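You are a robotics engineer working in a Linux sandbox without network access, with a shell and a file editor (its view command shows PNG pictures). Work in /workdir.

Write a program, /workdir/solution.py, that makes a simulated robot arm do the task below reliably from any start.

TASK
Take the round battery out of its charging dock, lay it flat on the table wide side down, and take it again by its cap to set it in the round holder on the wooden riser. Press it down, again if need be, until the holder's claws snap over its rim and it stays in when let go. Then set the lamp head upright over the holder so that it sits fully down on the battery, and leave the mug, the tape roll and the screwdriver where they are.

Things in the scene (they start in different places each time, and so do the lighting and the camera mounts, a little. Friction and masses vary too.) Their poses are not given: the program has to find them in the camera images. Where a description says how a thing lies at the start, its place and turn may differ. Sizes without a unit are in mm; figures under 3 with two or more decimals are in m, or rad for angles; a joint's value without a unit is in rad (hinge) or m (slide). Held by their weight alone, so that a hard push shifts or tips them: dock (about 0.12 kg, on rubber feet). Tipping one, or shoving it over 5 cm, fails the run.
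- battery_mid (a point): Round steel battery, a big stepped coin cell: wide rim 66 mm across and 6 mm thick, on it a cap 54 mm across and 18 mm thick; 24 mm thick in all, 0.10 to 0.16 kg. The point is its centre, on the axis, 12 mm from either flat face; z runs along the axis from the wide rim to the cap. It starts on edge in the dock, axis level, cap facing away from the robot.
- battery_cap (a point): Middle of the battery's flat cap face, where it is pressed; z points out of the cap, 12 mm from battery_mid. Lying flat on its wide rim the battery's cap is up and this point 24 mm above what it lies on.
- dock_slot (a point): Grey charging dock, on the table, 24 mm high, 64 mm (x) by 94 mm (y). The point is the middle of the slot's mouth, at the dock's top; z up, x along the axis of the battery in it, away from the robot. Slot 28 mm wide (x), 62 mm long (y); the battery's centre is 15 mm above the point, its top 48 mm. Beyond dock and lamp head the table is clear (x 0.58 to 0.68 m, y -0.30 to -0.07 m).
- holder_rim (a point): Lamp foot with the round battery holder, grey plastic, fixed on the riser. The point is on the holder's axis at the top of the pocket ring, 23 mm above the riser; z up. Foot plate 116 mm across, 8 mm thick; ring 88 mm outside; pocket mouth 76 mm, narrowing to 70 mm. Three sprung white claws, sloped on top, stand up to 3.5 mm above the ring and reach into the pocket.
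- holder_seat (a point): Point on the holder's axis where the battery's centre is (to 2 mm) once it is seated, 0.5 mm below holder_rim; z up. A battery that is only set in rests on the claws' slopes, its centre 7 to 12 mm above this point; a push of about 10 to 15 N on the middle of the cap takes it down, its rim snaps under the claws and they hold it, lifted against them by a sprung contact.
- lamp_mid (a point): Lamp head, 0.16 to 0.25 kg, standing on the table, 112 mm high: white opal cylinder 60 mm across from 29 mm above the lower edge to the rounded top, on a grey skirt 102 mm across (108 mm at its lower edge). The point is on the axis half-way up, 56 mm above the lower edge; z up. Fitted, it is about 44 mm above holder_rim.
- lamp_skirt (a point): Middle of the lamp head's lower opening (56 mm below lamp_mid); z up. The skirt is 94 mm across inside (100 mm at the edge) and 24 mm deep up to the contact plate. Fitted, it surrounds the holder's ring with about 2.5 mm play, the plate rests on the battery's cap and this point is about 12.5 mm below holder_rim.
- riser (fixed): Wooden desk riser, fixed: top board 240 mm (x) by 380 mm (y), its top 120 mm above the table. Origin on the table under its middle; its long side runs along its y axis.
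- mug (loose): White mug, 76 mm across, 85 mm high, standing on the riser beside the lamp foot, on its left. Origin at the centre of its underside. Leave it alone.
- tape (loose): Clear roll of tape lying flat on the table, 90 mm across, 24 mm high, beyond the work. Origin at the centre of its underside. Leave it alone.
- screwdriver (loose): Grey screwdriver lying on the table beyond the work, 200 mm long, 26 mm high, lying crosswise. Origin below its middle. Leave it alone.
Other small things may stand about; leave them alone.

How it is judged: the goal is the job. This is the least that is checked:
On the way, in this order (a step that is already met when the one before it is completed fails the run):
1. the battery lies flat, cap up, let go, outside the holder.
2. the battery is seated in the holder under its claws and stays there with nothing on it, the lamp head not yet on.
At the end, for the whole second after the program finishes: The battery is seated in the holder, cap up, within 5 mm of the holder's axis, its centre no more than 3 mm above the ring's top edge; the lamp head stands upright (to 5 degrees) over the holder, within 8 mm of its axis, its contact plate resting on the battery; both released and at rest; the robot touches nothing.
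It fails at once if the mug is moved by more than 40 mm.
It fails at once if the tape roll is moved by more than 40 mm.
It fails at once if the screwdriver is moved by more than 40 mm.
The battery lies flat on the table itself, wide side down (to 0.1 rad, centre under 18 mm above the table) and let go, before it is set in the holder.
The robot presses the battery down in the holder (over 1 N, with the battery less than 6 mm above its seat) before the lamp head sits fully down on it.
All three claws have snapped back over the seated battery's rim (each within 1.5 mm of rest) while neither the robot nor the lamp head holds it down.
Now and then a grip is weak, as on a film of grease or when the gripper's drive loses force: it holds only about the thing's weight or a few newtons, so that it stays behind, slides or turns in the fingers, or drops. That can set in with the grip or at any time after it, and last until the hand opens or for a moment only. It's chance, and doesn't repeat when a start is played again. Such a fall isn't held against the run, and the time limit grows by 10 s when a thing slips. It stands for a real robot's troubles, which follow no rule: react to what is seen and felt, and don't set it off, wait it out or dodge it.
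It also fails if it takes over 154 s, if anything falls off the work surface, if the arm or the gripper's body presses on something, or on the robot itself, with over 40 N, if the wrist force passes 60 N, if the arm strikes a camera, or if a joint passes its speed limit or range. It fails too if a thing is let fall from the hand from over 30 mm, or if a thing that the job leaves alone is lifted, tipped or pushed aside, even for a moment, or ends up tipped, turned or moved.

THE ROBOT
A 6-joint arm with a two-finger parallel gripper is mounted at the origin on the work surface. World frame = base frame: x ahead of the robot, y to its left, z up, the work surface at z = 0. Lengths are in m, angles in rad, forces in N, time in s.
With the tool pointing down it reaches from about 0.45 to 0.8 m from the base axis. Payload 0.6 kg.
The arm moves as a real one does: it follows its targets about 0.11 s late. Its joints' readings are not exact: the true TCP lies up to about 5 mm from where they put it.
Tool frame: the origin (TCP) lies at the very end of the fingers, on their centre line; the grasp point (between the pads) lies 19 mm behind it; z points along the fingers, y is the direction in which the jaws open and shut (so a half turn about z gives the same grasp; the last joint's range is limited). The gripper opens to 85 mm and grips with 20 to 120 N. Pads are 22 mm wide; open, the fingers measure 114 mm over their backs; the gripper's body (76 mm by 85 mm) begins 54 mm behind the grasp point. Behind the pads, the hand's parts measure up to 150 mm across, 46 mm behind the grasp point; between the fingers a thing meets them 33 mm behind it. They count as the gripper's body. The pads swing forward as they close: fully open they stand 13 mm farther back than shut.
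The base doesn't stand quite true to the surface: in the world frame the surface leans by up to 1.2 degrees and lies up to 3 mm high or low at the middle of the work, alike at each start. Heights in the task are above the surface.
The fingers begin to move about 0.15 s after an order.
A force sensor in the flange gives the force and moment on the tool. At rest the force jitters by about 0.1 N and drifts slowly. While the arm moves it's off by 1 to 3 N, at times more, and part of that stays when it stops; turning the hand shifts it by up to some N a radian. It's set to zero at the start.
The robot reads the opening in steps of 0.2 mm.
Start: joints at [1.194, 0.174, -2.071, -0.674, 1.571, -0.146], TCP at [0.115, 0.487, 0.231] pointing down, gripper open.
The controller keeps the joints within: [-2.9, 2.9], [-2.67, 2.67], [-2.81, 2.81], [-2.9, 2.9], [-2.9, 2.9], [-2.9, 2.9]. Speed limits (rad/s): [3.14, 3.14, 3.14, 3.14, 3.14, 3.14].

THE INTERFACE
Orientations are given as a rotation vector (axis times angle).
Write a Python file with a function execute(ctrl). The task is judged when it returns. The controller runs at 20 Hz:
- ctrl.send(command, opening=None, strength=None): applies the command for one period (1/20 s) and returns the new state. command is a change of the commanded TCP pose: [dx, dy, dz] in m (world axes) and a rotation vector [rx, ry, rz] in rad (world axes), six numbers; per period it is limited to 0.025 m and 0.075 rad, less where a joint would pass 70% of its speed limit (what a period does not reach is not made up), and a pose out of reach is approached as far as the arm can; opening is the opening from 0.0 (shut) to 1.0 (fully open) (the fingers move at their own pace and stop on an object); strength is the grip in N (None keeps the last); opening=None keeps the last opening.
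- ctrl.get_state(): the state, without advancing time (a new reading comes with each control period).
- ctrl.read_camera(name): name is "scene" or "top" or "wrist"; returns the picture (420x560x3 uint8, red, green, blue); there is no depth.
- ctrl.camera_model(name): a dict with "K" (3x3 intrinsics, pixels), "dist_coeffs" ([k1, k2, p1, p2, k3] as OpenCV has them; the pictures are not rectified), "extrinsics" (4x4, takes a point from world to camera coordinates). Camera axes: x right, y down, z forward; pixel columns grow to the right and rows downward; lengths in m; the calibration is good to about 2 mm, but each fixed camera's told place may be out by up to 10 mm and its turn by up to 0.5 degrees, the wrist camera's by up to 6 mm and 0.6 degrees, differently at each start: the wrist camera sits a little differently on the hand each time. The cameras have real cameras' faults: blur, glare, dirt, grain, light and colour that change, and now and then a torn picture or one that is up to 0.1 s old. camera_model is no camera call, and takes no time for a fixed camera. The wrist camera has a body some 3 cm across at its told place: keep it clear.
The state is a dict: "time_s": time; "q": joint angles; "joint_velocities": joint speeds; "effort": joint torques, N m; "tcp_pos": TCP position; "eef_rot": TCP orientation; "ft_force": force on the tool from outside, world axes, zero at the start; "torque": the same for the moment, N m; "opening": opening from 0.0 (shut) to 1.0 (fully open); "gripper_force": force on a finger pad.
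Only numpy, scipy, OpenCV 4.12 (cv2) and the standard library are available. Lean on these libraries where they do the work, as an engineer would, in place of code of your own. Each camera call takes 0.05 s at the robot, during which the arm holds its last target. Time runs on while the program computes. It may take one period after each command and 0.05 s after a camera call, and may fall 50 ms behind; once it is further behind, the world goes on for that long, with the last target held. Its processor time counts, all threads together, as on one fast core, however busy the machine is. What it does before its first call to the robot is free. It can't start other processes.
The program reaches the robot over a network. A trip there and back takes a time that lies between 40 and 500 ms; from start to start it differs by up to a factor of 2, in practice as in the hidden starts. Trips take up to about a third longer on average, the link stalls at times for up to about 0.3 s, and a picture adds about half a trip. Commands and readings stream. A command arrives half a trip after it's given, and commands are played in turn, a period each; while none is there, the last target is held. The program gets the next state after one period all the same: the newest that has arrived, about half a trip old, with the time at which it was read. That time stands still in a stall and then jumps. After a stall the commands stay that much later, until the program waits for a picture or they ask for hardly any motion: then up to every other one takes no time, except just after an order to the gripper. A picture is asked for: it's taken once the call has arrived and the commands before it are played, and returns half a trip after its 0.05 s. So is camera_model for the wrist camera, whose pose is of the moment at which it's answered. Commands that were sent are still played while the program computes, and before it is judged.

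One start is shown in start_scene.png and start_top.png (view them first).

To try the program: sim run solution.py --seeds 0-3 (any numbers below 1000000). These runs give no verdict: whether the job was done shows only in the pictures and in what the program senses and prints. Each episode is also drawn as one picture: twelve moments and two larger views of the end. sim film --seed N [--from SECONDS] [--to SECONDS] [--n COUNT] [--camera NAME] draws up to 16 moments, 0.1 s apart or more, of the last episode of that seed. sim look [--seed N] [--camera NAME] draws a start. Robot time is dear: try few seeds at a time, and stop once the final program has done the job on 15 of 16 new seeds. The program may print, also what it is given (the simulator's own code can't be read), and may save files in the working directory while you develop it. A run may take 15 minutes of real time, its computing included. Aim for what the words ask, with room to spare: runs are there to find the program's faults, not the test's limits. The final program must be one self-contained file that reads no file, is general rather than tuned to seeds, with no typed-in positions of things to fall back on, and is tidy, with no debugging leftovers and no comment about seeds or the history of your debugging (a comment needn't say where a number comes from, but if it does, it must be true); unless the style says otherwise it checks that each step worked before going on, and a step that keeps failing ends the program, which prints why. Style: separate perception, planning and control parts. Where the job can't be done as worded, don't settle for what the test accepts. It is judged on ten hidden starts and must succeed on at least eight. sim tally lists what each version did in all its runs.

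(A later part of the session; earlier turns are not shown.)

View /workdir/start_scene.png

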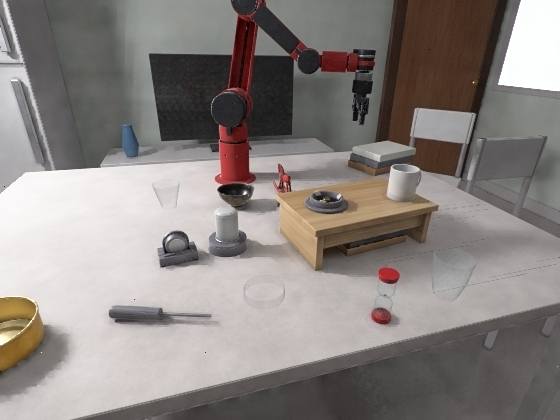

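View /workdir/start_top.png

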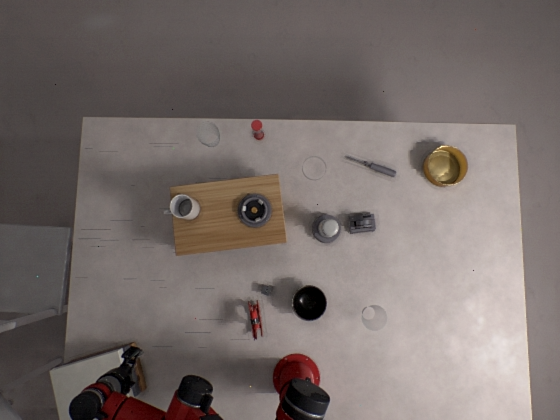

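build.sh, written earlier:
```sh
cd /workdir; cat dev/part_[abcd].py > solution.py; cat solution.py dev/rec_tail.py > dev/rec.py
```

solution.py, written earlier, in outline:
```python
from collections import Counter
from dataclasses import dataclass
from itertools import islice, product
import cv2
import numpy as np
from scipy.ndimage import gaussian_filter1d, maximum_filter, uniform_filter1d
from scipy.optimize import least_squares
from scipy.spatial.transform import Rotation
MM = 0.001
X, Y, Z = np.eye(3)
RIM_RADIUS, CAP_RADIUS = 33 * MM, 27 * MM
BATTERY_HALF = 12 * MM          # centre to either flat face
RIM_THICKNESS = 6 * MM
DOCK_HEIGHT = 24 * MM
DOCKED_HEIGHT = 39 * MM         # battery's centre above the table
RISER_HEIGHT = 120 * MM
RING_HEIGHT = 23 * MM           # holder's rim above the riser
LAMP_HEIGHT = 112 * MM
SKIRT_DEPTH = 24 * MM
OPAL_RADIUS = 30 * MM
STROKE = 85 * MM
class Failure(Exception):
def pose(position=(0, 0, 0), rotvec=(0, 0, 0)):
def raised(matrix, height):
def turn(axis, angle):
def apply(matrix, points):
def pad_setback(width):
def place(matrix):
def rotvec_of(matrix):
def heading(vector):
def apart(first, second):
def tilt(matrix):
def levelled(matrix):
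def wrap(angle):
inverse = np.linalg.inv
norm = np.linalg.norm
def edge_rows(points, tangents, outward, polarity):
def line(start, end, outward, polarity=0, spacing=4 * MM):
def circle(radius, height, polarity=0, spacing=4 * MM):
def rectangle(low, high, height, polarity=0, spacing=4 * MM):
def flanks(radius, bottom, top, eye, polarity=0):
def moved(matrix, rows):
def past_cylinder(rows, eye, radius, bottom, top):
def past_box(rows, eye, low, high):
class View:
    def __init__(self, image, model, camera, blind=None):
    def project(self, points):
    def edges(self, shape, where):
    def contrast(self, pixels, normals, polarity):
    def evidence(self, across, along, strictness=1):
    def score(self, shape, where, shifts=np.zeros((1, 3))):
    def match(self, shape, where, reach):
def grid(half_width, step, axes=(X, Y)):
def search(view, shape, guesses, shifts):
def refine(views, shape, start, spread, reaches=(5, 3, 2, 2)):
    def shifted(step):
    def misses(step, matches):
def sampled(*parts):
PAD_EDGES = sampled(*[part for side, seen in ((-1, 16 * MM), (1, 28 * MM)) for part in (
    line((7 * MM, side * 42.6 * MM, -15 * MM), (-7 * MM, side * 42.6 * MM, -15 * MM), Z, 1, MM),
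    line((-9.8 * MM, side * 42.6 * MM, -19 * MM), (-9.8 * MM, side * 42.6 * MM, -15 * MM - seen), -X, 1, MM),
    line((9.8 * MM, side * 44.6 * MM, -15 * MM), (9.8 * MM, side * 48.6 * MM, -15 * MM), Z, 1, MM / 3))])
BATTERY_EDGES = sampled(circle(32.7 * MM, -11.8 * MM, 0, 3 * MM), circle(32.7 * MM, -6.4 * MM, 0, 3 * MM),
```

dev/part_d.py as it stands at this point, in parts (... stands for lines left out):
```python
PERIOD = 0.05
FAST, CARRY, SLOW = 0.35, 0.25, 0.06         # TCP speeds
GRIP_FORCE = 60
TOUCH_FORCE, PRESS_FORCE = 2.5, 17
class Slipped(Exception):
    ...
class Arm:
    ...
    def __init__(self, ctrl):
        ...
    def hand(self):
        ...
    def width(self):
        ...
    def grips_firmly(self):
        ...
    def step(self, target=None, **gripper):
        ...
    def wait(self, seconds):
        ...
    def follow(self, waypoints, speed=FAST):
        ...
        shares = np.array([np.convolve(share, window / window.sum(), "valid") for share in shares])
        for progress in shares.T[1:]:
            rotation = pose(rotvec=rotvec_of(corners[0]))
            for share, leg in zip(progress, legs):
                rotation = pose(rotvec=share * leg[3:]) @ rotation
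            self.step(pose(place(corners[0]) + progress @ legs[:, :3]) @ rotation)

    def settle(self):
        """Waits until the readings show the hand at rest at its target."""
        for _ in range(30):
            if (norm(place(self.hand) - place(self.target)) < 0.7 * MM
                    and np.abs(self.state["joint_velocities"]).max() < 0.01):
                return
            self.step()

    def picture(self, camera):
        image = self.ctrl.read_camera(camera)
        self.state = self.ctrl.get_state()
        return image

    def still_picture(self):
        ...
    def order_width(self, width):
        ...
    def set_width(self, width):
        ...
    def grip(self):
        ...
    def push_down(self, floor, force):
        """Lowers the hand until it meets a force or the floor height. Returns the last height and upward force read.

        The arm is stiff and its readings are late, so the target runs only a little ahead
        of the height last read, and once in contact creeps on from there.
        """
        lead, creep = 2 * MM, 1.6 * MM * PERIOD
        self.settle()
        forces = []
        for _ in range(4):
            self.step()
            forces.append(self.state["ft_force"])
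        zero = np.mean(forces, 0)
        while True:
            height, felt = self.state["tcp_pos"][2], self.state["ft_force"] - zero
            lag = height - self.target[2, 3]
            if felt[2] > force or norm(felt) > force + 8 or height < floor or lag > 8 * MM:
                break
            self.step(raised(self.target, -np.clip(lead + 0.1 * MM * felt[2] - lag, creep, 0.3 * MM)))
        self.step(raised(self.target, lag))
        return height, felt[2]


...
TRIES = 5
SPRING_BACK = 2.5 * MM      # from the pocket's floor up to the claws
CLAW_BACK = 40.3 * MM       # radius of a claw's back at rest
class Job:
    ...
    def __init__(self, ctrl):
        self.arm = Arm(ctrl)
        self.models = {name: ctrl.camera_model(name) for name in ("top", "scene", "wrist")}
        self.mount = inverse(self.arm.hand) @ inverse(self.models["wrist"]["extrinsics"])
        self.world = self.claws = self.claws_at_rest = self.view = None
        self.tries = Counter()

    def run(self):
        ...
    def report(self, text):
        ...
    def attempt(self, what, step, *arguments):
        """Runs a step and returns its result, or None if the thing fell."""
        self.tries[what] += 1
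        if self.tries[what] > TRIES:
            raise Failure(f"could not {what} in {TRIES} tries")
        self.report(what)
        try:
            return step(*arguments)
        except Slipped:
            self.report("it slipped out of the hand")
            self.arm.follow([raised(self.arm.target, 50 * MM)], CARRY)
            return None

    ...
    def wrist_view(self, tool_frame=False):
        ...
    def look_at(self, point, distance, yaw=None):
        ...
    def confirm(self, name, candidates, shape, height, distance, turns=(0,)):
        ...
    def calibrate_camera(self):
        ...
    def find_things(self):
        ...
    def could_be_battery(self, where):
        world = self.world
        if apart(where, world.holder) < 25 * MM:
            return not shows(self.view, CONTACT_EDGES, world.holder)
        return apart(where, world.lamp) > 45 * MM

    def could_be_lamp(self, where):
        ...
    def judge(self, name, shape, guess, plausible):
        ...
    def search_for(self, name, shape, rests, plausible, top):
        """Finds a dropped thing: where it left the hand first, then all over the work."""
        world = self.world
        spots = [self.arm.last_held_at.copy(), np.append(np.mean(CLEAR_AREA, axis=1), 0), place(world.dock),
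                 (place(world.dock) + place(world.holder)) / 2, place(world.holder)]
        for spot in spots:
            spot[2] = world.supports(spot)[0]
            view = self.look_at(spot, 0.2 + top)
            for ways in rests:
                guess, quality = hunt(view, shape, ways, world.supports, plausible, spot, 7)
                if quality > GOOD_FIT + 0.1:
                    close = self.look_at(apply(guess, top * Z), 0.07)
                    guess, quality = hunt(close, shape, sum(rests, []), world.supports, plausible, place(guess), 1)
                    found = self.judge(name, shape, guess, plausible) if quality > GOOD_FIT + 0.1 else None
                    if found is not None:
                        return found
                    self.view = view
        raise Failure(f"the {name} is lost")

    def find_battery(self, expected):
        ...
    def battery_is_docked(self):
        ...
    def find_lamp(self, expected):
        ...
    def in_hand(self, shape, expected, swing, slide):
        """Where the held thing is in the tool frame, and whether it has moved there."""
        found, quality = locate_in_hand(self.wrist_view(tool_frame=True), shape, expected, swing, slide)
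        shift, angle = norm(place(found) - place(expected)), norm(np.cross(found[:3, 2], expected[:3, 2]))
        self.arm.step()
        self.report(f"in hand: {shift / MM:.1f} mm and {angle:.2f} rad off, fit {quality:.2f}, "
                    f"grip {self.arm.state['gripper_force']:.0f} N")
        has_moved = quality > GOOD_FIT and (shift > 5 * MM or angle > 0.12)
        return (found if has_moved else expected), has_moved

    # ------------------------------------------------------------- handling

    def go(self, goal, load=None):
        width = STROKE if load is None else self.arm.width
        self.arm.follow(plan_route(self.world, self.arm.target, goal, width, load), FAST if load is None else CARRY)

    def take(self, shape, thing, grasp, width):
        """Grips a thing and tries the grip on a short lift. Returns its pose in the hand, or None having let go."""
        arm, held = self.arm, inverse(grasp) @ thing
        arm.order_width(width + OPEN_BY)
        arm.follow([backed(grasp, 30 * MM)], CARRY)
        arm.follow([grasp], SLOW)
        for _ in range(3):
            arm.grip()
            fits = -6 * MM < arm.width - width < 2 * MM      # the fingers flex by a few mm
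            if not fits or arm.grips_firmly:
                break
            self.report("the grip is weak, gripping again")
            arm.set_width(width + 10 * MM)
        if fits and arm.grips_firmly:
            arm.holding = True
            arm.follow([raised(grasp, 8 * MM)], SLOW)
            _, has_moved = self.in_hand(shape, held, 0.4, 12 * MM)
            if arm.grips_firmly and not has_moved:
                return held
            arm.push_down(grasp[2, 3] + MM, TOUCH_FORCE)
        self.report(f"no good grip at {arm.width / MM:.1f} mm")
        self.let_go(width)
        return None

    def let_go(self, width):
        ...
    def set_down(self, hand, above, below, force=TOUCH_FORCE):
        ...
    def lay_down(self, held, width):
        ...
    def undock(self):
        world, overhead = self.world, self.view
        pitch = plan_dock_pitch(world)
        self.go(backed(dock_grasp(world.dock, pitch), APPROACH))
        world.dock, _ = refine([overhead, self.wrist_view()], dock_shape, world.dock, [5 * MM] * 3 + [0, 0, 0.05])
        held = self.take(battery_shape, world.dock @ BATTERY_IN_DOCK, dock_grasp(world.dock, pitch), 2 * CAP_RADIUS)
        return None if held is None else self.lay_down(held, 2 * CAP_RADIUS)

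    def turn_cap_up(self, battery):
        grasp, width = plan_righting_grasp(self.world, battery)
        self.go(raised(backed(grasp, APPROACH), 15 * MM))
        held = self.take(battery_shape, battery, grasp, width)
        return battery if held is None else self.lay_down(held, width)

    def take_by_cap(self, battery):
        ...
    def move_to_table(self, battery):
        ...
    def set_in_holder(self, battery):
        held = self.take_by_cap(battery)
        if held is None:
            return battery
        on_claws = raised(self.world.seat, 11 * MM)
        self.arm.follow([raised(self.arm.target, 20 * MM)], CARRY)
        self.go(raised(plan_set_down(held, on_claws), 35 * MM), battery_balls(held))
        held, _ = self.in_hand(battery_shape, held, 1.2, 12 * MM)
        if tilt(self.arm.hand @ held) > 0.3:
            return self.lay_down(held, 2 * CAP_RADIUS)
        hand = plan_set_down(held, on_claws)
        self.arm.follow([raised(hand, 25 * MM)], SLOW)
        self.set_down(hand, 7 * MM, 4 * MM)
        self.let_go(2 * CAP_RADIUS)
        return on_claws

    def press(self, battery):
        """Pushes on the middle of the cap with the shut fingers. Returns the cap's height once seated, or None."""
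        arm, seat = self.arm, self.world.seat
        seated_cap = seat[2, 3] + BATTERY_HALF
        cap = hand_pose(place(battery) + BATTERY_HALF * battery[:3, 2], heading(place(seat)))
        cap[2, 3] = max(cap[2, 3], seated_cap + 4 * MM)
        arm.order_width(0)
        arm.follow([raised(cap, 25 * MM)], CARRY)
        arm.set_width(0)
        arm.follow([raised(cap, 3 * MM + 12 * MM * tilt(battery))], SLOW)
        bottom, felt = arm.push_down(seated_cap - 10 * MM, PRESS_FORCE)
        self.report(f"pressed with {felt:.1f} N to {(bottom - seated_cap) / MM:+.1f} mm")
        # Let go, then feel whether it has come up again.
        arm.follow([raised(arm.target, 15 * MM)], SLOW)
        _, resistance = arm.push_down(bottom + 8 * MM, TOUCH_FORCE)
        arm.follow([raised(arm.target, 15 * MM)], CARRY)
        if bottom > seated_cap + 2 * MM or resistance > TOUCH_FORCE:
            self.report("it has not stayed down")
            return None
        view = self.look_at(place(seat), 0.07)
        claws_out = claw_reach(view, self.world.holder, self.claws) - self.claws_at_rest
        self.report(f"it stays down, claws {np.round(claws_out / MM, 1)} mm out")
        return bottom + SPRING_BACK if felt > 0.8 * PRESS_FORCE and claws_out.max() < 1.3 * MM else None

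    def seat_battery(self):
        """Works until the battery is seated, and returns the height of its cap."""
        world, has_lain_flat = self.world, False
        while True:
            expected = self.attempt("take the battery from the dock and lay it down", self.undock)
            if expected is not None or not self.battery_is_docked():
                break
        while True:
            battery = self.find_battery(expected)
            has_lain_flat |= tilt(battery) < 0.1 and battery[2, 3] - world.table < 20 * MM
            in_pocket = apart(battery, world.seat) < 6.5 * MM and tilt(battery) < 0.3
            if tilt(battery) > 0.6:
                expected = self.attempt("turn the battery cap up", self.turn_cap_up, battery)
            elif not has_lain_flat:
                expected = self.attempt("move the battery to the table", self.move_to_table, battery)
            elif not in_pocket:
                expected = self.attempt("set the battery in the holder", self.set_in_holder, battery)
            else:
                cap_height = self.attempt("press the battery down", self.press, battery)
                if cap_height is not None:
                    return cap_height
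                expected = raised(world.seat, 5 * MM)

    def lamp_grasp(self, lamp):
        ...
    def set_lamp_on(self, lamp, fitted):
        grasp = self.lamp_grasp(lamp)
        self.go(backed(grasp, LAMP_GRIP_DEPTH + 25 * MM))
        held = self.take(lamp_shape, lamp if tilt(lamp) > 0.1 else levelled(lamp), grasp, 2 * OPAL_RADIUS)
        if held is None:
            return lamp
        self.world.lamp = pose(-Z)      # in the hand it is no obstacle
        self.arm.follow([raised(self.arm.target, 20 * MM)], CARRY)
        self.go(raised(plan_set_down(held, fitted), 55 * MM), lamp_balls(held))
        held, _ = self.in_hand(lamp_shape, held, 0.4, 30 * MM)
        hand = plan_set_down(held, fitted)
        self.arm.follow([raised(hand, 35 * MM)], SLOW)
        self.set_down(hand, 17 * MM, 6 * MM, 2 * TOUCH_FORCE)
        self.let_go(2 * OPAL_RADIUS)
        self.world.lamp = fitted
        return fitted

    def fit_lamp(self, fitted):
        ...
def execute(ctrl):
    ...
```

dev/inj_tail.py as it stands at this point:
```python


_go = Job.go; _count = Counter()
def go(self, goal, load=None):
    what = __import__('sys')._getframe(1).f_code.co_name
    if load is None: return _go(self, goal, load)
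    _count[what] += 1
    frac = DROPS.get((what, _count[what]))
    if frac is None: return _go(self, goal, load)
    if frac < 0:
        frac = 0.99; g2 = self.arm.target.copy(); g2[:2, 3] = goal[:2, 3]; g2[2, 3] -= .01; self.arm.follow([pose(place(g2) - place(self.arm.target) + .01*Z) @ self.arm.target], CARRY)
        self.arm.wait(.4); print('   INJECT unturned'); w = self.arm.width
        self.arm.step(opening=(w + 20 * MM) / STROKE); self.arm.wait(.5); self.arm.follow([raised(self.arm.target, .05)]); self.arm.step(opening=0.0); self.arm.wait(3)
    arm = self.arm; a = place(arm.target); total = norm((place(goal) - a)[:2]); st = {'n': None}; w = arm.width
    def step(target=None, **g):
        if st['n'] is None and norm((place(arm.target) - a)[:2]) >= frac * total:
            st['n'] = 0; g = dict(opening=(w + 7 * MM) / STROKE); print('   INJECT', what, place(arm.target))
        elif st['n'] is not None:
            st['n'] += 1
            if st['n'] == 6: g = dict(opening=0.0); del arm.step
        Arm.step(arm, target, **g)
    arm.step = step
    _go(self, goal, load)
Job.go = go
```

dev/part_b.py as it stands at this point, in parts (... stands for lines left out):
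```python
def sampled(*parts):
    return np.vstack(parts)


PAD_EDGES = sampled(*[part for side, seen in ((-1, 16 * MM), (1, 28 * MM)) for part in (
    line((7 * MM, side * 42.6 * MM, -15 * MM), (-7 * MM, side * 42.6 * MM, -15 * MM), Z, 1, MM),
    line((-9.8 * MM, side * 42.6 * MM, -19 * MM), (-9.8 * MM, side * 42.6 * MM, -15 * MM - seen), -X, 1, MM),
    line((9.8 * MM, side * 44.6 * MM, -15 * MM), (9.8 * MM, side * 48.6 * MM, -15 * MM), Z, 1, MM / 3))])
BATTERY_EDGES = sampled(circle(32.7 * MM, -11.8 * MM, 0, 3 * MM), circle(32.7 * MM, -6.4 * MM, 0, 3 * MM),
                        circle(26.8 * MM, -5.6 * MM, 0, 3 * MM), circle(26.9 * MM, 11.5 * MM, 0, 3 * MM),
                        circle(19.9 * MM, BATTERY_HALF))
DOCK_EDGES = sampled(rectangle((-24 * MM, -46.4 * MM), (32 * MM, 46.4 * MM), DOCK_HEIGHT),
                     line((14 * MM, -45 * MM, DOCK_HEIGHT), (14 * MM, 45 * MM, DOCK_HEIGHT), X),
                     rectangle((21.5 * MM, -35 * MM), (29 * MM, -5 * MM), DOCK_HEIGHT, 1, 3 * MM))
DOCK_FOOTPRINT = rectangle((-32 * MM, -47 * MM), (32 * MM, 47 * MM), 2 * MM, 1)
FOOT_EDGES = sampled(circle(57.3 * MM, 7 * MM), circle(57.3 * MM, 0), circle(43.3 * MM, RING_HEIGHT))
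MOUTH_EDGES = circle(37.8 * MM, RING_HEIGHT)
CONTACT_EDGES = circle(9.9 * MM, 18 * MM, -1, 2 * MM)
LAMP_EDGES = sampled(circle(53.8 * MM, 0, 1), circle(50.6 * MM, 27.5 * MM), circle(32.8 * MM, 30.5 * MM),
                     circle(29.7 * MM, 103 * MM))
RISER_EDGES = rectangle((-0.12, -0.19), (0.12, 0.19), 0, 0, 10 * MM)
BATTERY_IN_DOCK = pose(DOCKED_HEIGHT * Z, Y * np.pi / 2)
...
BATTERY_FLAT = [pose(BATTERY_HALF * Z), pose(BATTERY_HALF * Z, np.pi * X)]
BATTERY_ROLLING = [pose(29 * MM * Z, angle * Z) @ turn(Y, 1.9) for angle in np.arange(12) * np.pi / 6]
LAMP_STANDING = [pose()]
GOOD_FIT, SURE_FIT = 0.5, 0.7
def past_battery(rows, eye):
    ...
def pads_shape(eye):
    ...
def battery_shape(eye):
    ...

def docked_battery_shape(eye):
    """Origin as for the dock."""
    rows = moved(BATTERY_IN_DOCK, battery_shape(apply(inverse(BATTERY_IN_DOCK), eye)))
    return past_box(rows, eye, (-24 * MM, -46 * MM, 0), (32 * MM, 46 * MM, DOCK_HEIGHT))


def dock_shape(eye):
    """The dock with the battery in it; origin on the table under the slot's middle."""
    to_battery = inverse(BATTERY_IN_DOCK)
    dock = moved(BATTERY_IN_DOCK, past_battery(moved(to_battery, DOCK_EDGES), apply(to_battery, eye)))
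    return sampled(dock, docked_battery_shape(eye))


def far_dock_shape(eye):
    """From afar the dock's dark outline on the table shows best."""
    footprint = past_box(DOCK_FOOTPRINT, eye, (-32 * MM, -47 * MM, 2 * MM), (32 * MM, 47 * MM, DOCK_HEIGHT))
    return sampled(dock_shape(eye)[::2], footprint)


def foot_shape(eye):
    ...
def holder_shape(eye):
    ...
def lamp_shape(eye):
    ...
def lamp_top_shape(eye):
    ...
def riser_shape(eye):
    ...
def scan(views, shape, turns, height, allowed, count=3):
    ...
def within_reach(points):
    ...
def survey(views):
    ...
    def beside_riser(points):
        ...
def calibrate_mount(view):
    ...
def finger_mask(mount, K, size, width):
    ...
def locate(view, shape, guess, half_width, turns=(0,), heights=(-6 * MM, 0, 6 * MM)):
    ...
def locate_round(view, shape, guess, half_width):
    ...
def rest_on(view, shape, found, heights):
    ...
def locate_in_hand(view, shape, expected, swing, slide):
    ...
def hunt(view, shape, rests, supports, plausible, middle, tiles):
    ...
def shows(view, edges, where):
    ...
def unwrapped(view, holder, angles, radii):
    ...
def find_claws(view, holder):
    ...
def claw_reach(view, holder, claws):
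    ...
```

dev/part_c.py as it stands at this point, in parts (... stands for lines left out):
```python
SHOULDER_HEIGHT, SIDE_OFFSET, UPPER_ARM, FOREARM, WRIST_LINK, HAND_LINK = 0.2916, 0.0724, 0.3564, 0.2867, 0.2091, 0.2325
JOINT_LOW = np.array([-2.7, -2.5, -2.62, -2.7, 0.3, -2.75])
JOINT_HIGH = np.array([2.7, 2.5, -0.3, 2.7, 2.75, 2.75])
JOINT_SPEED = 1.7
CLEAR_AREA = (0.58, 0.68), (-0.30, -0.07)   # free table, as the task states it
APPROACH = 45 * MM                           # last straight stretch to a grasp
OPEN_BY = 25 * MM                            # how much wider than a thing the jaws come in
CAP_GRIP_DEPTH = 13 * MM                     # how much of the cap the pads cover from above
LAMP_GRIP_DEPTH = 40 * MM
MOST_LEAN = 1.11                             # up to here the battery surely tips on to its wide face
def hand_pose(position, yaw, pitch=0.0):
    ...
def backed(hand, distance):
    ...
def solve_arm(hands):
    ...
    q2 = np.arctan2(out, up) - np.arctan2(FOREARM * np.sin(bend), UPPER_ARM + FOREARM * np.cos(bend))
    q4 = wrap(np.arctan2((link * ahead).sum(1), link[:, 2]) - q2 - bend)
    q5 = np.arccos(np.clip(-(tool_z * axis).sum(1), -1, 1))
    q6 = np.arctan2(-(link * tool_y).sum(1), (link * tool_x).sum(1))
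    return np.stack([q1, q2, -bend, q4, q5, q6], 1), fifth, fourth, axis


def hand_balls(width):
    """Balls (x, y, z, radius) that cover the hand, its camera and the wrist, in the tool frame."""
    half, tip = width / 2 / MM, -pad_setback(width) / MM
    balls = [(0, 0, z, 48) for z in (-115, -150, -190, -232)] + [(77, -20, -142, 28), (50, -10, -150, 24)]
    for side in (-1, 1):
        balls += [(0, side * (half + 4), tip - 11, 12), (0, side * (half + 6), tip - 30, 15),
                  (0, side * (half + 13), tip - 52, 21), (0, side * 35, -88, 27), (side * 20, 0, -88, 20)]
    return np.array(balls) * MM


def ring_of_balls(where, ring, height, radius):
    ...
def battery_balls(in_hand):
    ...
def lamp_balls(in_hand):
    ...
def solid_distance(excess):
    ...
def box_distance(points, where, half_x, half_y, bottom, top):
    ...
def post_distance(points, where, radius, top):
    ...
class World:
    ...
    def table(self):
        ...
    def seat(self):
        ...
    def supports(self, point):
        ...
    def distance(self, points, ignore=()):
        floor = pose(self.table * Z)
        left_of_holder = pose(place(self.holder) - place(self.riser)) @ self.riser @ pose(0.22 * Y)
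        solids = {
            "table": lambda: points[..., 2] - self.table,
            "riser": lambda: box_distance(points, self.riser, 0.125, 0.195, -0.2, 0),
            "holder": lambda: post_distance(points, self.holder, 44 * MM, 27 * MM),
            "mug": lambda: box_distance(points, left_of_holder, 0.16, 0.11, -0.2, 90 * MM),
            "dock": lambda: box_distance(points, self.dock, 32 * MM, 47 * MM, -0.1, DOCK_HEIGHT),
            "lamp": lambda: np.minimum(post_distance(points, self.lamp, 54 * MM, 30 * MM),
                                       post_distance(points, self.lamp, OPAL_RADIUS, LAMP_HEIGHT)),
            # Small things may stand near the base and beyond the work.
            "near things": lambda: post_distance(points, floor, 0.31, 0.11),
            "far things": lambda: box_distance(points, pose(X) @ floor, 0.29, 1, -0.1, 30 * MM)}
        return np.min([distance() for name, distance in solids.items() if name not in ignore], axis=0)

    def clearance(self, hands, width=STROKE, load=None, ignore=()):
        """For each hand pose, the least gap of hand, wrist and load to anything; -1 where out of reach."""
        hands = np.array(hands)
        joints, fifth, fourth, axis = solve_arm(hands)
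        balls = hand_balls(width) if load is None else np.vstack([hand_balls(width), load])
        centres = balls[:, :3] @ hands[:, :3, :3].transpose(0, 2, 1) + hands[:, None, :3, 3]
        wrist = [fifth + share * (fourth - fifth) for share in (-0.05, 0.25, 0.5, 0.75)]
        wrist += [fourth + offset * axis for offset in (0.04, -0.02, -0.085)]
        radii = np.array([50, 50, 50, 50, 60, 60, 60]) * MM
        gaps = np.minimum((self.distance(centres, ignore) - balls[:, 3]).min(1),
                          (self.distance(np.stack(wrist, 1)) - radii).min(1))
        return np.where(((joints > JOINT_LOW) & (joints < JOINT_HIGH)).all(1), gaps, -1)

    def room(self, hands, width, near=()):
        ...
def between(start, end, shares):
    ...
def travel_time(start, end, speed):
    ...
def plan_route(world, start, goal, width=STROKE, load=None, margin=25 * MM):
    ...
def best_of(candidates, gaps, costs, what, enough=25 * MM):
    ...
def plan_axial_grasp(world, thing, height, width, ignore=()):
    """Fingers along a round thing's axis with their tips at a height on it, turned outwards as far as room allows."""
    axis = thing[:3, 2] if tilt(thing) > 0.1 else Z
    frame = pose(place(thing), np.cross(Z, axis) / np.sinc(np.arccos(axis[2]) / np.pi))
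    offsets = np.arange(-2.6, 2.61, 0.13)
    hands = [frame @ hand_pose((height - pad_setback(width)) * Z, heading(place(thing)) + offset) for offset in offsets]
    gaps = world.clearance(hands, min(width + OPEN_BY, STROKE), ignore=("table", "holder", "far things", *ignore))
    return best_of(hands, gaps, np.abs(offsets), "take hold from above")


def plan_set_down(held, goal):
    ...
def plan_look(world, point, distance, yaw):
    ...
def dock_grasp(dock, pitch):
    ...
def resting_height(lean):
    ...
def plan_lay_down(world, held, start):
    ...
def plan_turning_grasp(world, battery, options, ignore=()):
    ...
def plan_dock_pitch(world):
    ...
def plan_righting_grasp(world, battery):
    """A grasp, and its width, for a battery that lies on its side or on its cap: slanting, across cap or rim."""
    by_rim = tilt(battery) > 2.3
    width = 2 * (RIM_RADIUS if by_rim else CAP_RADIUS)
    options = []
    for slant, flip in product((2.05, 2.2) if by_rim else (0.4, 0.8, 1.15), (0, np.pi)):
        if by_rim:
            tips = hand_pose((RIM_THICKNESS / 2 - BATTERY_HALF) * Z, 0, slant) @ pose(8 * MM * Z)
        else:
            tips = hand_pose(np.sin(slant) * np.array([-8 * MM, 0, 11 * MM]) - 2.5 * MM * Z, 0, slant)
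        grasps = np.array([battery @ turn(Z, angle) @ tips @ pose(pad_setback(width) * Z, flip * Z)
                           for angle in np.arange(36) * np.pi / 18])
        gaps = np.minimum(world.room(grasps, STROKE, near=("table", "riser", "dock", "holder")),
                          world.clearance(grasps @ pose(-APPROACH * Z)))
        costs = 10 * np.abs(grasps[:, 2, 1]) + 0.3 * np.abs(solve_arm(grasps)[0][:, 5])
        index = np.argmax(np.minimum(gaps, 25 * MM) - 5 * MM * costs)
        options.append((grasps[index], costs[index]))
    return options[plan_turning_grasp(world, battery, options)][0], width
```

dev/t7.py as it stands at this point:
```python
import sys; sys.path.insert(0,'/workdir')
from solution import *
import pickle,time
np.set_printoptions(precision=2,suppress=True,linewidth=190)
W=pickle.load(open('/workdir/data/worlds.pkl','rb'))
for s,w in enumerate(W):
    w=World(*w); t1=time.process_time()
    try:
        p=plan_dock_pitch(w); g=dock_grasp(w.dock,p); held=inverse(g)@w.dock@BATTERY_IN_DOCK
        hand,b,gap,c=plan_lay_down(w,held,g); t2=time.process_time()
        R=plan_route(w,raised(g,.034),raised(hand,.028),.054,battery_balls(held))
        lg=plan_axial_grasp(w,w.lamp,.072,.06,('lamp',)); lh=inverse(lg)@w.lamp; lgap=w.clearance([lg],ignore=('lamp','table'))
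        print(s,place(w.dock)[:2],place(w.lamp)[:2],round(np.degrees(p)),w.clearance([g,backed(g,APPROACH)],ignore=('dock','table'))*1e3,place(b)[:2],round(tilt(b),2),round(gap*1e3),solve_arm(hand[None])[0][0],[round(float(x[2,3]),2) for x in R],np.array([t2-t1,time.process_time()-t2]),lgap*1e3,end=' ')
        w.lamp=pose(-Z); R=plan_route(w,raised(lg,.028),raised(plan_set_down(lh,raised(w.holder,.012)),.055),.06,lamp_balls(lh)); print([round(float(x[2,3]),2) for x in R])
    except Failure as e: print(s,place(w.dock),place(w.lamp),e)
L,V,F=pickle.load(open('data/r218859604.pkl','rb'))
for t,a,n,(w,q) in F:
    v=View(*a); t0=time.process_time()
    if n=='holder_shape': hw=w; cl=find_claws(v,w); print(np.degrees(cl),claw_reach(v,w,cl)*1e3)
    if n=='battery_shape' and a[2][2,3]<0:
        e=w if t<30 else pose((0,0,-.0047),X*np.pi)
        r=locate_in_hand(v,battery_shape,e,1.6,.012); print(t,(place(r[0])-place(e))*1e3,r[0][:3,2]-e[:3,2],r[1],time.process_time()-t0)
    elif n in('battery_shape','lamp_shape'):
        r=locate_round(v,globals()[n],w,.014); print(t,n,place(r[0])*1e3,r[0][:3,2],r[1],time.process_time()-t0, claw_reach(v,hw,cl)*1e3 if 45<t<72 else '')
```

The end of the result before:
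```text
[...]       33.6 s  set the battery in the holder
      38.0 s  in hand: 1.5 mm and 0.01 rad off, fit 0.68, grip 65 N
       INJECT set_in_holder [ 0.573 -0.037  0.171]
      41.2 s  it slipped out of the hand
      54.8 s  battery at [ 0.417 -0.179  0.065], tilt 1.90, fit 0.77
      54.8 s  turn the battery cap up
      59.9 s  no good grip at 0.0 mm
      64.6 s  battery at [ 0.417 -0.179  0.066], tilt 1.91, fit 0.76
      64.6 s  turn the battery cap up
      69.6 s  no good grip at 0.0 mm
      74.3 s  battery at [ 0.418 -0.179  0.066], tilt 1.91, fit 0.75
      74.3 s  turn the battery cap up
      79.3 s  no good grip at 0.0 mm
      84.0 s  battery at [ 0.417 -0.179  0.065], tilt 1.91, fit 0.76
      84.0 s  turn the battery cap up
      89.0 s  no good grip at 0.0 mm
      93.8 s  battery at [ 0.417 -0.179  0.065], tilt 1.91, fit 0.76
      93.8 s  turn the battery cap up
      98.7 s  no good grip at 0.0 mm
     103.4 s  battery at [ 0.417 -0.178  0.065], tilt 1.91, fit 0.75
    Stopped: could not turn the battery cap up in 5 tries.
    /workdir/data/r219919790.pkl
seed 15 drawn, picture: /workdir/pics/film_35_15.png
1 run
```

```bash
cd /workdir; sim film --seed 15 --from 40 --to 45 --n 8; sim film --seed 10 --from 25.5 --to 31 --n 8; python3 - <<'E'
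import pickle,cv2,numpy as np
L,V,F=pickle.load(open('data/r219919790.pkl','rb'))
im=[v[1] for v in V if v[2]['time_s']>41][:6]
cv2.imwrite('m.png',np.vstack([np.hstack(im[:3]),np.hstack(im[3:])])[...,::-1])
for t,a,n,(w,q) in F:
  if 41<t<47: print(round(t,1),n,(w[:3,3]*1e3).round(),w[:3,2].round(2),round(q,2))
L,V,F=pickle.load(open('data/r219854840.pkl','rb')); print(L[-1]['q'],L[-1]['tcp_pos'])
E
```

View /workdir/m.png

View /workdir/pics/part_3_15.png

View /workdir/pics/film_33_10.png

```text
picture: /workdir/pics/part_3_15.png
picture: /workdir/pics/part_4_10.png
43.1 battery_shape [549.   6.  17.] [-0.01 -0.05  1.  ] 0.56
43.1 battery_shape [405. 126. 135.] [-0.03  0.06 -1.  ] 0.57
43.1 battery_shape [403. 149.  14.] [-0.03  0.01 -1.  ] 0.21
43.1 battery_shape [550.  11.  14.] [-0.24  0.05 -0.97] 0.57
43.1 battery_shape [545.   2.  14.] [ 0.01 -0.03  1.  ] 0.56
43.1 battery_shape [544.  -5.  14.] [ 0.1  -0.32 -0.94] 0.4
43.1 battery_shape [561. 132. 135.] [ 0.07 -0.01 -1.  ] 0.43
43.1 battery_shape [397. 151.  14.] [-0.01 -0.05  1.  ] 0.2
43.1 battery_shape [456.  92.  14.] [-0.07 -0.03 -1.  ] 0.38
43.1 battery_shape [702.  85.  14.] [ 0.12 -0.   -0.99] 0.49
43.1 battery_shape [440. 161.  31.] [ 0.82  0.49 -0.3 ] 0.55
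43.1 battery_shape [463. 134. 152.] [ 0.    0.95 -0.32] 0.0
43.1 battery_shape [410. 148.  31.] [-0.    0.95 -0.32] 0.0
43.1 battery_shape [485. 139. 152.] [-0.49  0.83 -0.29] 0.08
43.1 battery_shape [413. 128.  31.] [ 0.05 -0.94 -0.34] 0.15
43.1 battery_shape [480. 141. 152.] [-0.8  -0.49 -0.35] 0.22
43.1 battery_shape [474. 134. 152.] [-0.51 -0.8  -0.32] 0.28
43.1 battery_shape [396. 143.  31.] [-0.47 -0.82 -0.32] 0.0
43.1 battery_shape [531. 108. 152.] [ 0.02 -0.94 -0.33] 0.27
43.1 battery_shape [534. 103. 175.] [ 0.04 -0.94 -0.33] 0.2
46.4 battery_shape [495. -34.  14.] [0. 0. 1.] 0.0
46.4 battery_shape [506. -37.  14.] [ 0. -0. -1.] 0.0
46.4 battery_shape [515. -64.  14.] [ 0.02  0.01 -1.  ] 0.05
46.4 battery_shape [517. -46.  14.] [-0.01 -0.01  1.  ] 0.07
46.4 battery_shape [758. -21.  14.] [-0.02  0.17 -0.99] 0.37
46.4 battery_shape [562. -47.  14.] [ 0.01  0.04 -1.  ] 0.1
46.4 battery_shape [562. -38.  15.] [-0.05 -0.01  1.  ] 0.08
46.4 battery_shape [516. -76.  14.] [ 0.04  0.01 -1.  ] 0.04
46.4 battery_shape [ 468. -192.   14.] [-0.02 -0.02 -1.  ] 0.16
46.4 battery_shape [518. -72.  14.] [0.01 0.03 1.  ] 0.06
46.4 battery_shape [499. -41.  31.] [-0.95  0.   -0.32] 0.0
46.4 battery_shape [515. -58.  31.] [-0.94 -0.01 -0.33] 0.05
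46.4 battery_shape [502. -34.  31.] [-0.82  0.47 -0.32] 0.0
46.4 battery_shape [503. -73.  31.] [-0.45 -0.82 -0.36] 0.06
46.4 battery_shape [515. -41.  31.] [ 0.47  0.82 -0.32] 0.0
46.4 battery_shape [514. -63.  31.] [-0.83 -0.47 -0.3 ] 0.04
46.4 battery_shape [513. -60.  31.] [-0.01  0.95 -0.31] 0.05
46.4 battery_shape [525. -29.  31.] [-0.43 -0.84 -0.33] 0.64
46.4 battery_shape [477. -23.  31.] [ 0.82 -0.47 -0.32] 0.0
46.4 battery_shape [515. -75.  31.] [-0.48 -0.82 -0.3 ] 0.04
[-0.35991358  1.35100161 -0.00150254  0.94397764  1.24521165 -0.34681633] [ 0.59631272 -0.22651533  0.12784816]
```

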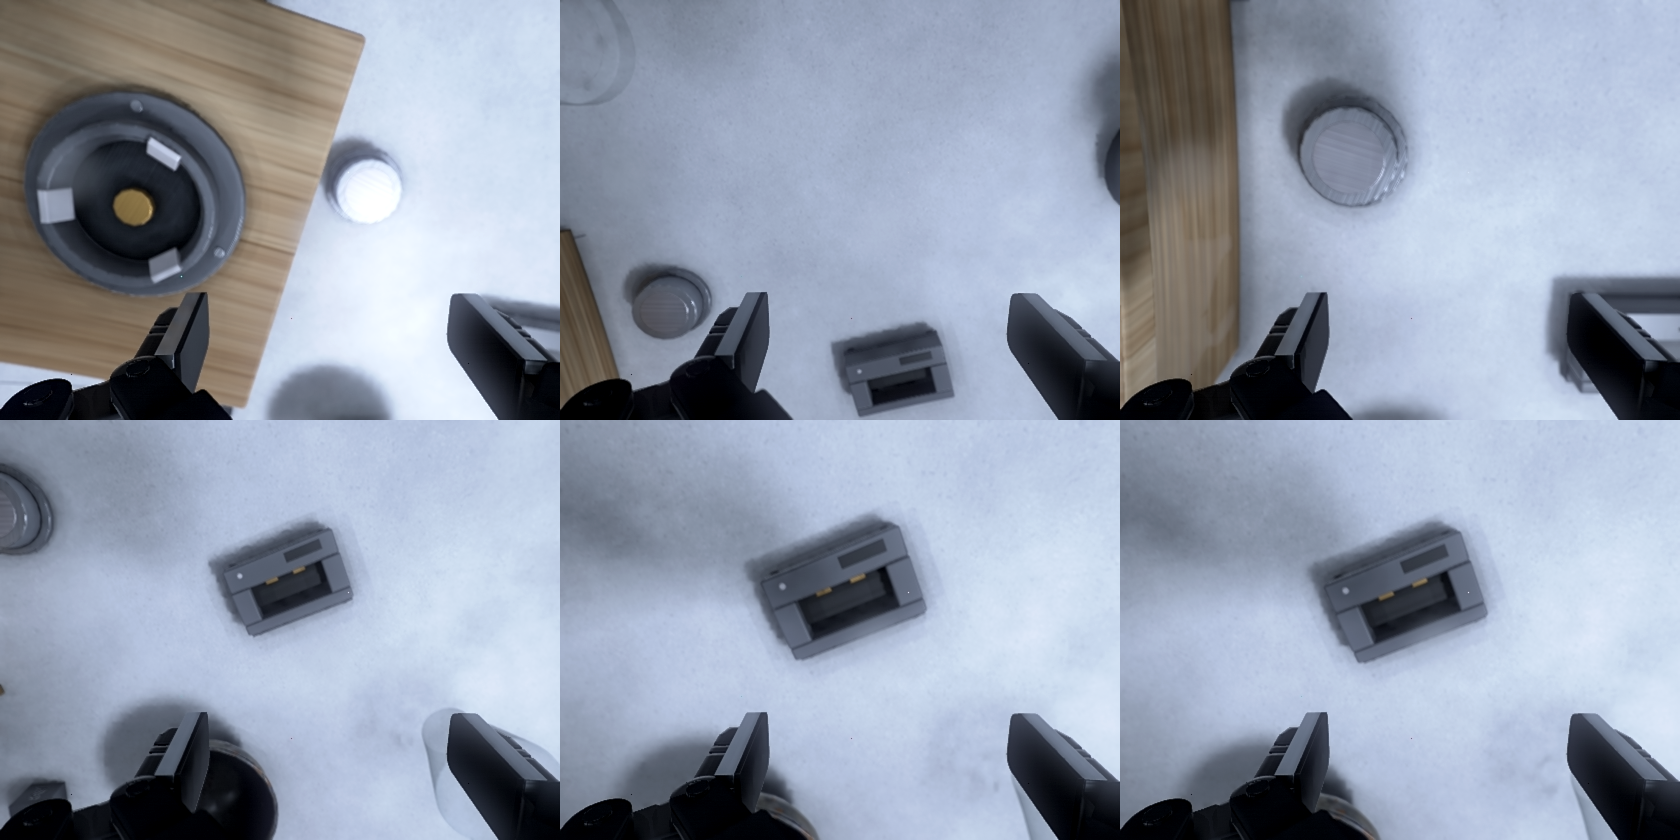

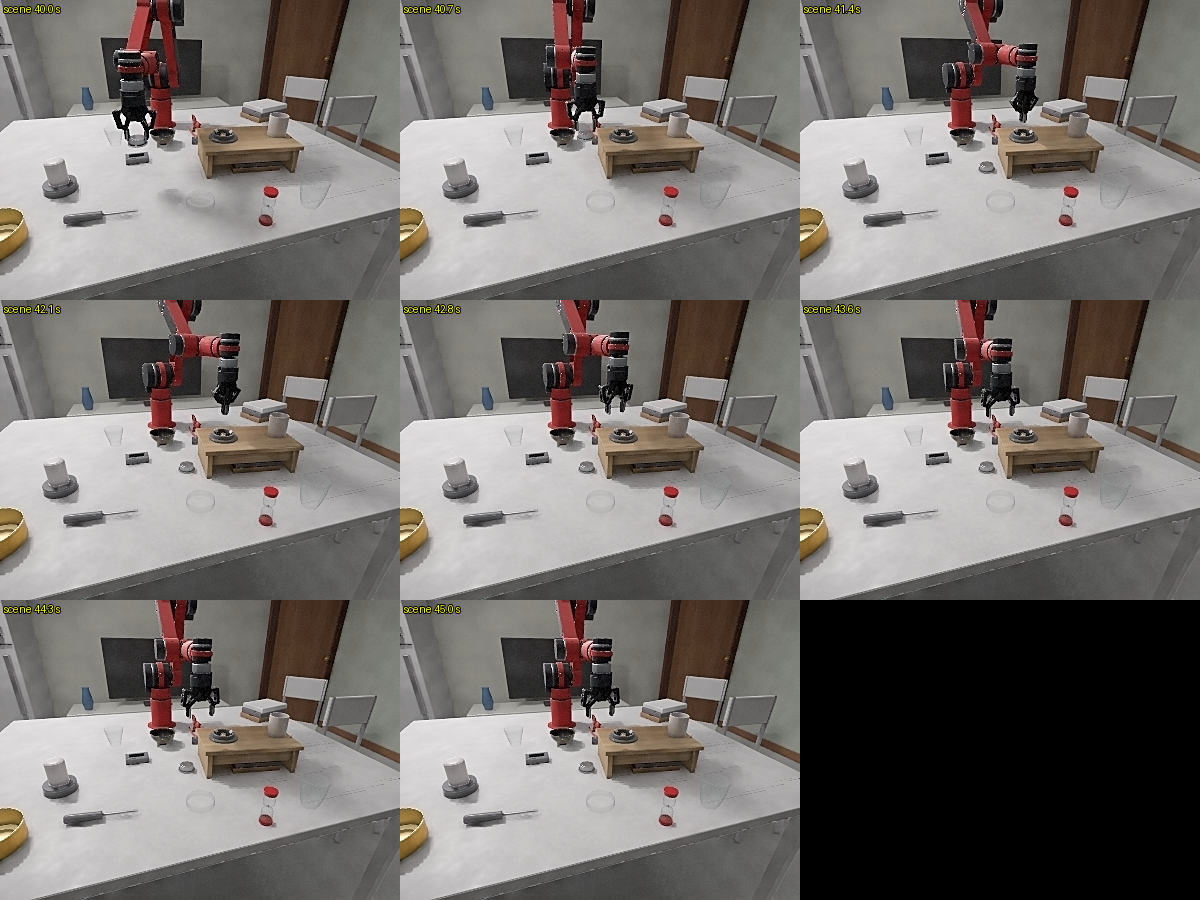

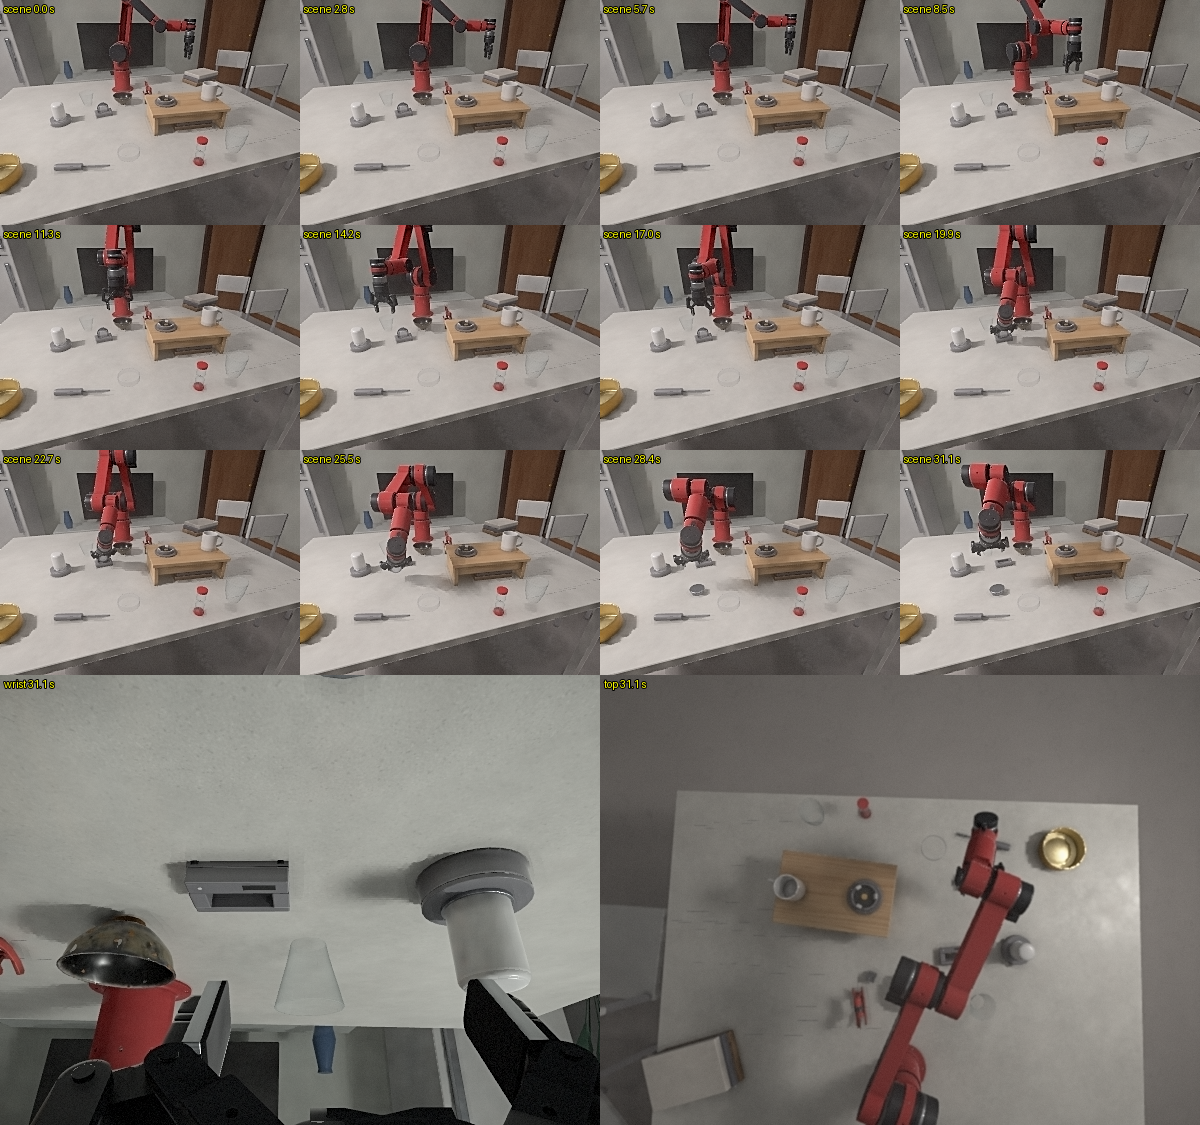

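```bash
cd /workdir; python3 - <<'E'
s=open('dev/part_d.py').read()
def rep(a,b):
    global s
    assert s.count(a)==1,(s.count(a),a)
    s=s.replace(a,b)
rep('''            self.arm.follow([raised(self.arm.target, 50 * MM)], CARRY)
            return None
''','''            self.rise(50 * MM, CARRY)
            return None
''')
rep('''    def take(self''','''    def rise(self, height, speed):
        """Moves straight up, as far as the arm reaches."""
        steps = [raised(self.arm.target, share * height) for share in np.linspace(0, 1, 6)]
        self.arm.follow([steps[np.flatnonzero(can_reach(steps)).max(initial=0)]], speed)

    def take(self''')
rep("        arm = self.arm\n        arm.follow([raised(arm.target, 26 * MM)], SLOW)\n","        arm = self.arm\n        self.rise(26 * MM, SLOW)\n")
s=s.replace("self.arm.follow([raised(self.arm.target, 20 * MM)], CARRY)","self.rise(20 * MM, CARRY)")
rep('''        return apart(where, world.lamp) > 45 * MM
''','''        if apart(where, world.dock) < 40 * MM and shows(self.view, SLOT_EDGES, world.dock):
            return False
        return all(apart(where, other) > 40 * MM for other in (world.lamp, *self.mirages))
''')
rep('''        self.tries = Counter()
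''','''        self.tries = Counter()
        self.mirages = []       # poses at which the jaws closed on nothing
''')
rep('''plausible, spot, 7)
                if quality > GOOD_FIT + 0.1:
                    close = self.look_at(apply(guess, top * Z), 0.07)
''','''plausible, spot, 9)
                if quality > GOOD_FIT - 0.05:
                    close = self.look_at(apply(guess, top * Z), 0.07, heading(place(guess)) - 0.6)
''')
rep('''            _, has_moved = self.in_hand(shape, held, 0.4, 12 * MM)
            if arm.grips_firmly and not has_moved:
                return held
            arm.push_down(grasp[2, 3] + MM, TOUCH_FORCE)
''','''            seen, _ = self.in_hand(shape, held, 0.4, 12 * MM)
            if arm.grips_firmly and norm(place(seen) - place(held)) < 5 * MM:
                return seen
            arm.push_down(grasp[2, 3] + MM, TOUCH_FORCE)
        elif arm.width < 20 * MM:
            self.mirages.append(thing)
''')
rep("angle > 0.12","angle > 0.08")
i=s.index('    def turn_cap_up');j=s.index('        on_claws =')
s=s[:i]+'''    def lay_down_again(self, battery):
        grasp, width = plan_righting_grasp(self.world, battery)
        self.go(raised(backed(grasp, APPROACH), 15 * MM))
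        held = self.take(battery_shape, battery, grasp, width)
        return battery if held is None else self.lay_down(held, width)

    def set_in_holder(self, battery):
        battery = battery if tilt(battery) > 0.06 else levelled(battery)
        try:
            grasp = plan_axial_grasp(self.world, battery, BATTERY_HALF - CAP_GRIP_DEPTH, 2 * CAP_RADIUS)
        except Failure:
            return self.lay_down_again(battery)
        self.go(backed(grasp, APPROACH))
        held = self.take(battery_shape, battery, grasp, 2 * CAP_RADIUS)
        if held is None:
            return battery
'''+s[j:]
rep('''            if tilt(battery) > 0.6:
                expected = self.attempt("turn the battery cap up", self.turn_cap_up, battery)
            elif not has_lain_flat:
                expected = self.attempt("move the battery to the table", self.move_to_table, battery)
''','''            if tilt(battery) > 0.6 or not has_lain_flat:
                expected = self.attempt("lay the battery flat on the table", self.lay_down_again, battery)
''')
rep('''        grasp = self.lamp_grasp(lamp)
        self.go(backed(grasp, LAMP_GRIP_DEPTH + 25 * MM))
        held = self.take(lamp_shape, lamp if tilt(lamp) > 0.1 else levelled(lamp), grasp, 2 * OPAL_RADIUS)
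''','''        lamp = lamp if tilt(lamp) > 0.06 else levelled(lamp)
        grasp = self.lamp_grasp(lamp)
        self.go(backed(grasp, LAMP_GRIP_DEPTH + 25 * MM))
        held = self.take(lamp_shape, lamp, grasp, 2 * OPAL_RADIUS)
''')
rep('''        lead, creep = 2 * MM, 1.6 * MM * PERIOD
        self.settle()
        forces = []
        for _ in range(4):
            self.step()
            forces.append(self.state["ft_force"])
        zero = np.mean(forces, 0)
''','''        lead, creep = 2.5 * MM, 1.6 * MM * PERIOD
        zero = self.resting_force()
''')
rep("lead + 0.1 * MM * felt[2] - lag","lead + 0.07 * MM * felt[2] - lag")
i=s.index('    def settle');j=s.index('    def picture')
s=s[:i]+'''    def resting_force(self):
        """The force on the hand once the readings show it at rest at its target."""
        for _ in range(30):
            if (norm(place(self.hand) - place(self.target)) < 0.7 * MM
                    and np.abs(self.state["joint_velocities"]).max() < 0.01):
                break
            self.step()
        forces = []
        for _ in range(3):
            self.step()
            forces.append(self.state["ft_force"])
        return np.mean(forces, 0)

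'''+s[j:]
rep('''        bottom, felt = arm.push_down(seated_cap''','''        free = arm.resting_force()
        bottom, felt = arm.push_down(seated_cap''')
rep('''        # Let go, then feel whether it has come up again.
        arm.follow([raised(arm.target, 15 * MM)], SLOW)
        _, resistance = arm.push_down(bottom + 8 * MM, TOUCH_FORCE)
        arm.follow([raised(arm.target, 15 * MM)], CARRY)
''','''        # A battery that the claws do not hold follows the fingers up.
        self.rise(6 * MM, SLOW)
        resistance = (arm.resting_force() - free)[2]
        self.rise(20 * MM, CARRY)
''')
rep("resistance > TOUCH_FORCE","resistance > 1.5")
rep('''f"it stays down, claws''','''f"it stays down ({resistance:.1f} N on the fingers), claws''')
open('dev/part_d.py','w').write(s)

s=open('dev/part_b.py').read()
rep("DOCK_FOOTPRINT = ","SLOT_EDGES = rectangle((-14 * MM, -31 * MM), (14 * MM, 31 * MM), DOCK_HEIGHT)\nDOCK_FOOTPRINT = ")
open('dev/part_b.py','w').write(s)
s=open('dev/part_c.py').read()
rep('''def hand_balls''','''def can_reach(hands):
    joints = solve_arm(np.array(hands))[0]
    return ((joints > JOINT_LOW) & (joints < JOINT_HIGH)).all(1)


def hand_balls''')
rep("joints, fifth, fourth, axis = solve_arm(hands)","_, fifth, fourth, axis = solve_arm(hands)")
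rep("np.where(((joints > JOINT_LOW) & (joints < JOINT_HIGH)).all(1), gaps, -1)","np.where(can_reach(hands), gaps, -1)")
rep("    axis = thing[:3, 2] if tilt(thing) > 0.1 else Z\n","    axis = thing[:3, 2]\n")
rep("np.sinc(np.arccos(axis[2]) / np.pi)","np.sinc(tilt(thing) / np.pi)")
rep("(0.4, 0.8, 1.15)","(0, 0.4, 0.8, 1.15)")
rep('''for a battery that lies on its side or on its cap: slanting, across cap or rim."""''','''for a dropped battery however it lies: slanting if need be, across cap or rim."""''')
open('dev/part_c.py','w').write(s)
s=open('dev/inj_tail.py').read()
rep("g2[:2, 3] = goal[:2, 3]","g2[:2, 3] += (.11, 0)")
open('dev/inj_tail.py','w').write(s)
E
sh dev/build.sh; cat > dev/t13.py <<'E'
import sys,glob; sys.path.insert(0,'/workdir')
from solution import *
import pickle,time
np.set_printoptions(precision=2,suppress=True,linewidth=190)
L,V,F=pickle.load(open('data/r219919790.pkl','rb')); seen=set()
dw=[f for f in F if f[2]=='dock_shape'][-1][3][0]
for t,a,n,(w,q) in F:
    if t in seen or not 13<t<66 or a[2][2,3]<0: continue
    seen.add(t); m=View(*a).match(lambda e:SLOT_EDGES,dw,2)[3]; print(round(t),len(m),m.mean() if len(m) else 0)
W=pickle.load(open('/workdir/data/worlds.pkl','rb')); rng=np.random.default_rng(0)
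for name,rests in (('up',BATTERY_FLAT[:1]),('down',BATTERY_FLAT[1:]),('roll',BATTERY_ROLLING)):
  ok=[];t=time.process_time()
  for w in W:
    w=World(*w)
    for k in range(2):
        while True:
            p=place(w.dock)+(np.array([.62,-.18,0])-place(w.dock))*rng.uniform(.2,1)+np.r_[rng.normal(0,.03,2),0]
            if w.distance(p+.012*Z,('table','far things'))>.033: break
        b=pose(p)@rests[rng.integers(len(rests))]
        try:
            g,wd=plan_righting_grasp(w,b); held=inverse(g)@b; h,bb,gap,c=plan_lay_down(w,held,g)
            plan_route(w,plan_look(w,p,.07,heading(p)),raised(backed(g,APPROACH),.015))
            plan_route(w,raised(g,.034),raised(h,.028),wd,battery_balls(held)); ok.append(round(float(tilt(bb)),1))
        except Failure as e: ok.append(str(e)[:12])
  print(name,ok,(time.process_time()-t)/40)
E
OMP_NUM_THREADS=1 python3 dev/t13.py
```

```text
14 44 0.4818084
18 44 0.4215221
33 0 0
43 0 0
46 44 0.51482147
49 0 0
52 44 0.598217
54 44 0.4987212
64 44 0.515101
up [0.0, 0.0, 0.0, 0.0, 0.0, 0.0, 0.0, 0.0, 0.0, 0.0, 0.0, 0.0, 0.0, 0.0, 0.0, 0.0, 0.0, 0.0, 0.0, 0.0, 0.0, 0.0, 0.0, 0.0, 0.0, 0.0, 0.0, 0.0, 0.0, 0.0, 0.0, 0.0, 0.0, 0.0, 0.0, 0.0, 0.0, 0.0, 0.0, 0.0] 0.50704629335
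down [1.0, 1.0, 1.1, 1.1, 1.1, 1.0, 'the hand has', 1.1, 1.1, 1.1, 1.0, 1.1, 1.0, 1.0, 1.1, 'there is no ', 1.1, 1.1, 'the hand has', 'the hand has', 1.0, 1.1, 1.0, 1.1, 1.0, 1.0, 1.1, 'the hand has', 'the hand has', 'the hand has', 1.0, 1.0, 1.1, 1.1, 1.1, 1.0, 1.1, 1.0, 1.0, 1.1] 0.153409119225
roll ['the hand has', 0.3, 'the hand has', 0.0, 0.3, 0.0, 'the hand has', 'the hand has', 0.0, 0.0, 'the hand has', 'the hand has', 0.3, 'the hand has', 0.0, 0.3, 'the hand has', 'the hand has', 'the hand has', 'the hand has', 0.0, 0.0, 0.0, 0.0, 0.0, 'the hand has', 0.3, 'the hand has', 'the hand has', 'the hand has', 0.0, 'the hand has', 0.2, 'the hand has', 0.0, 0.0, 'the hand has', 'the hand has', 0.0, 'the hand has'] 0.14665036694999997
```

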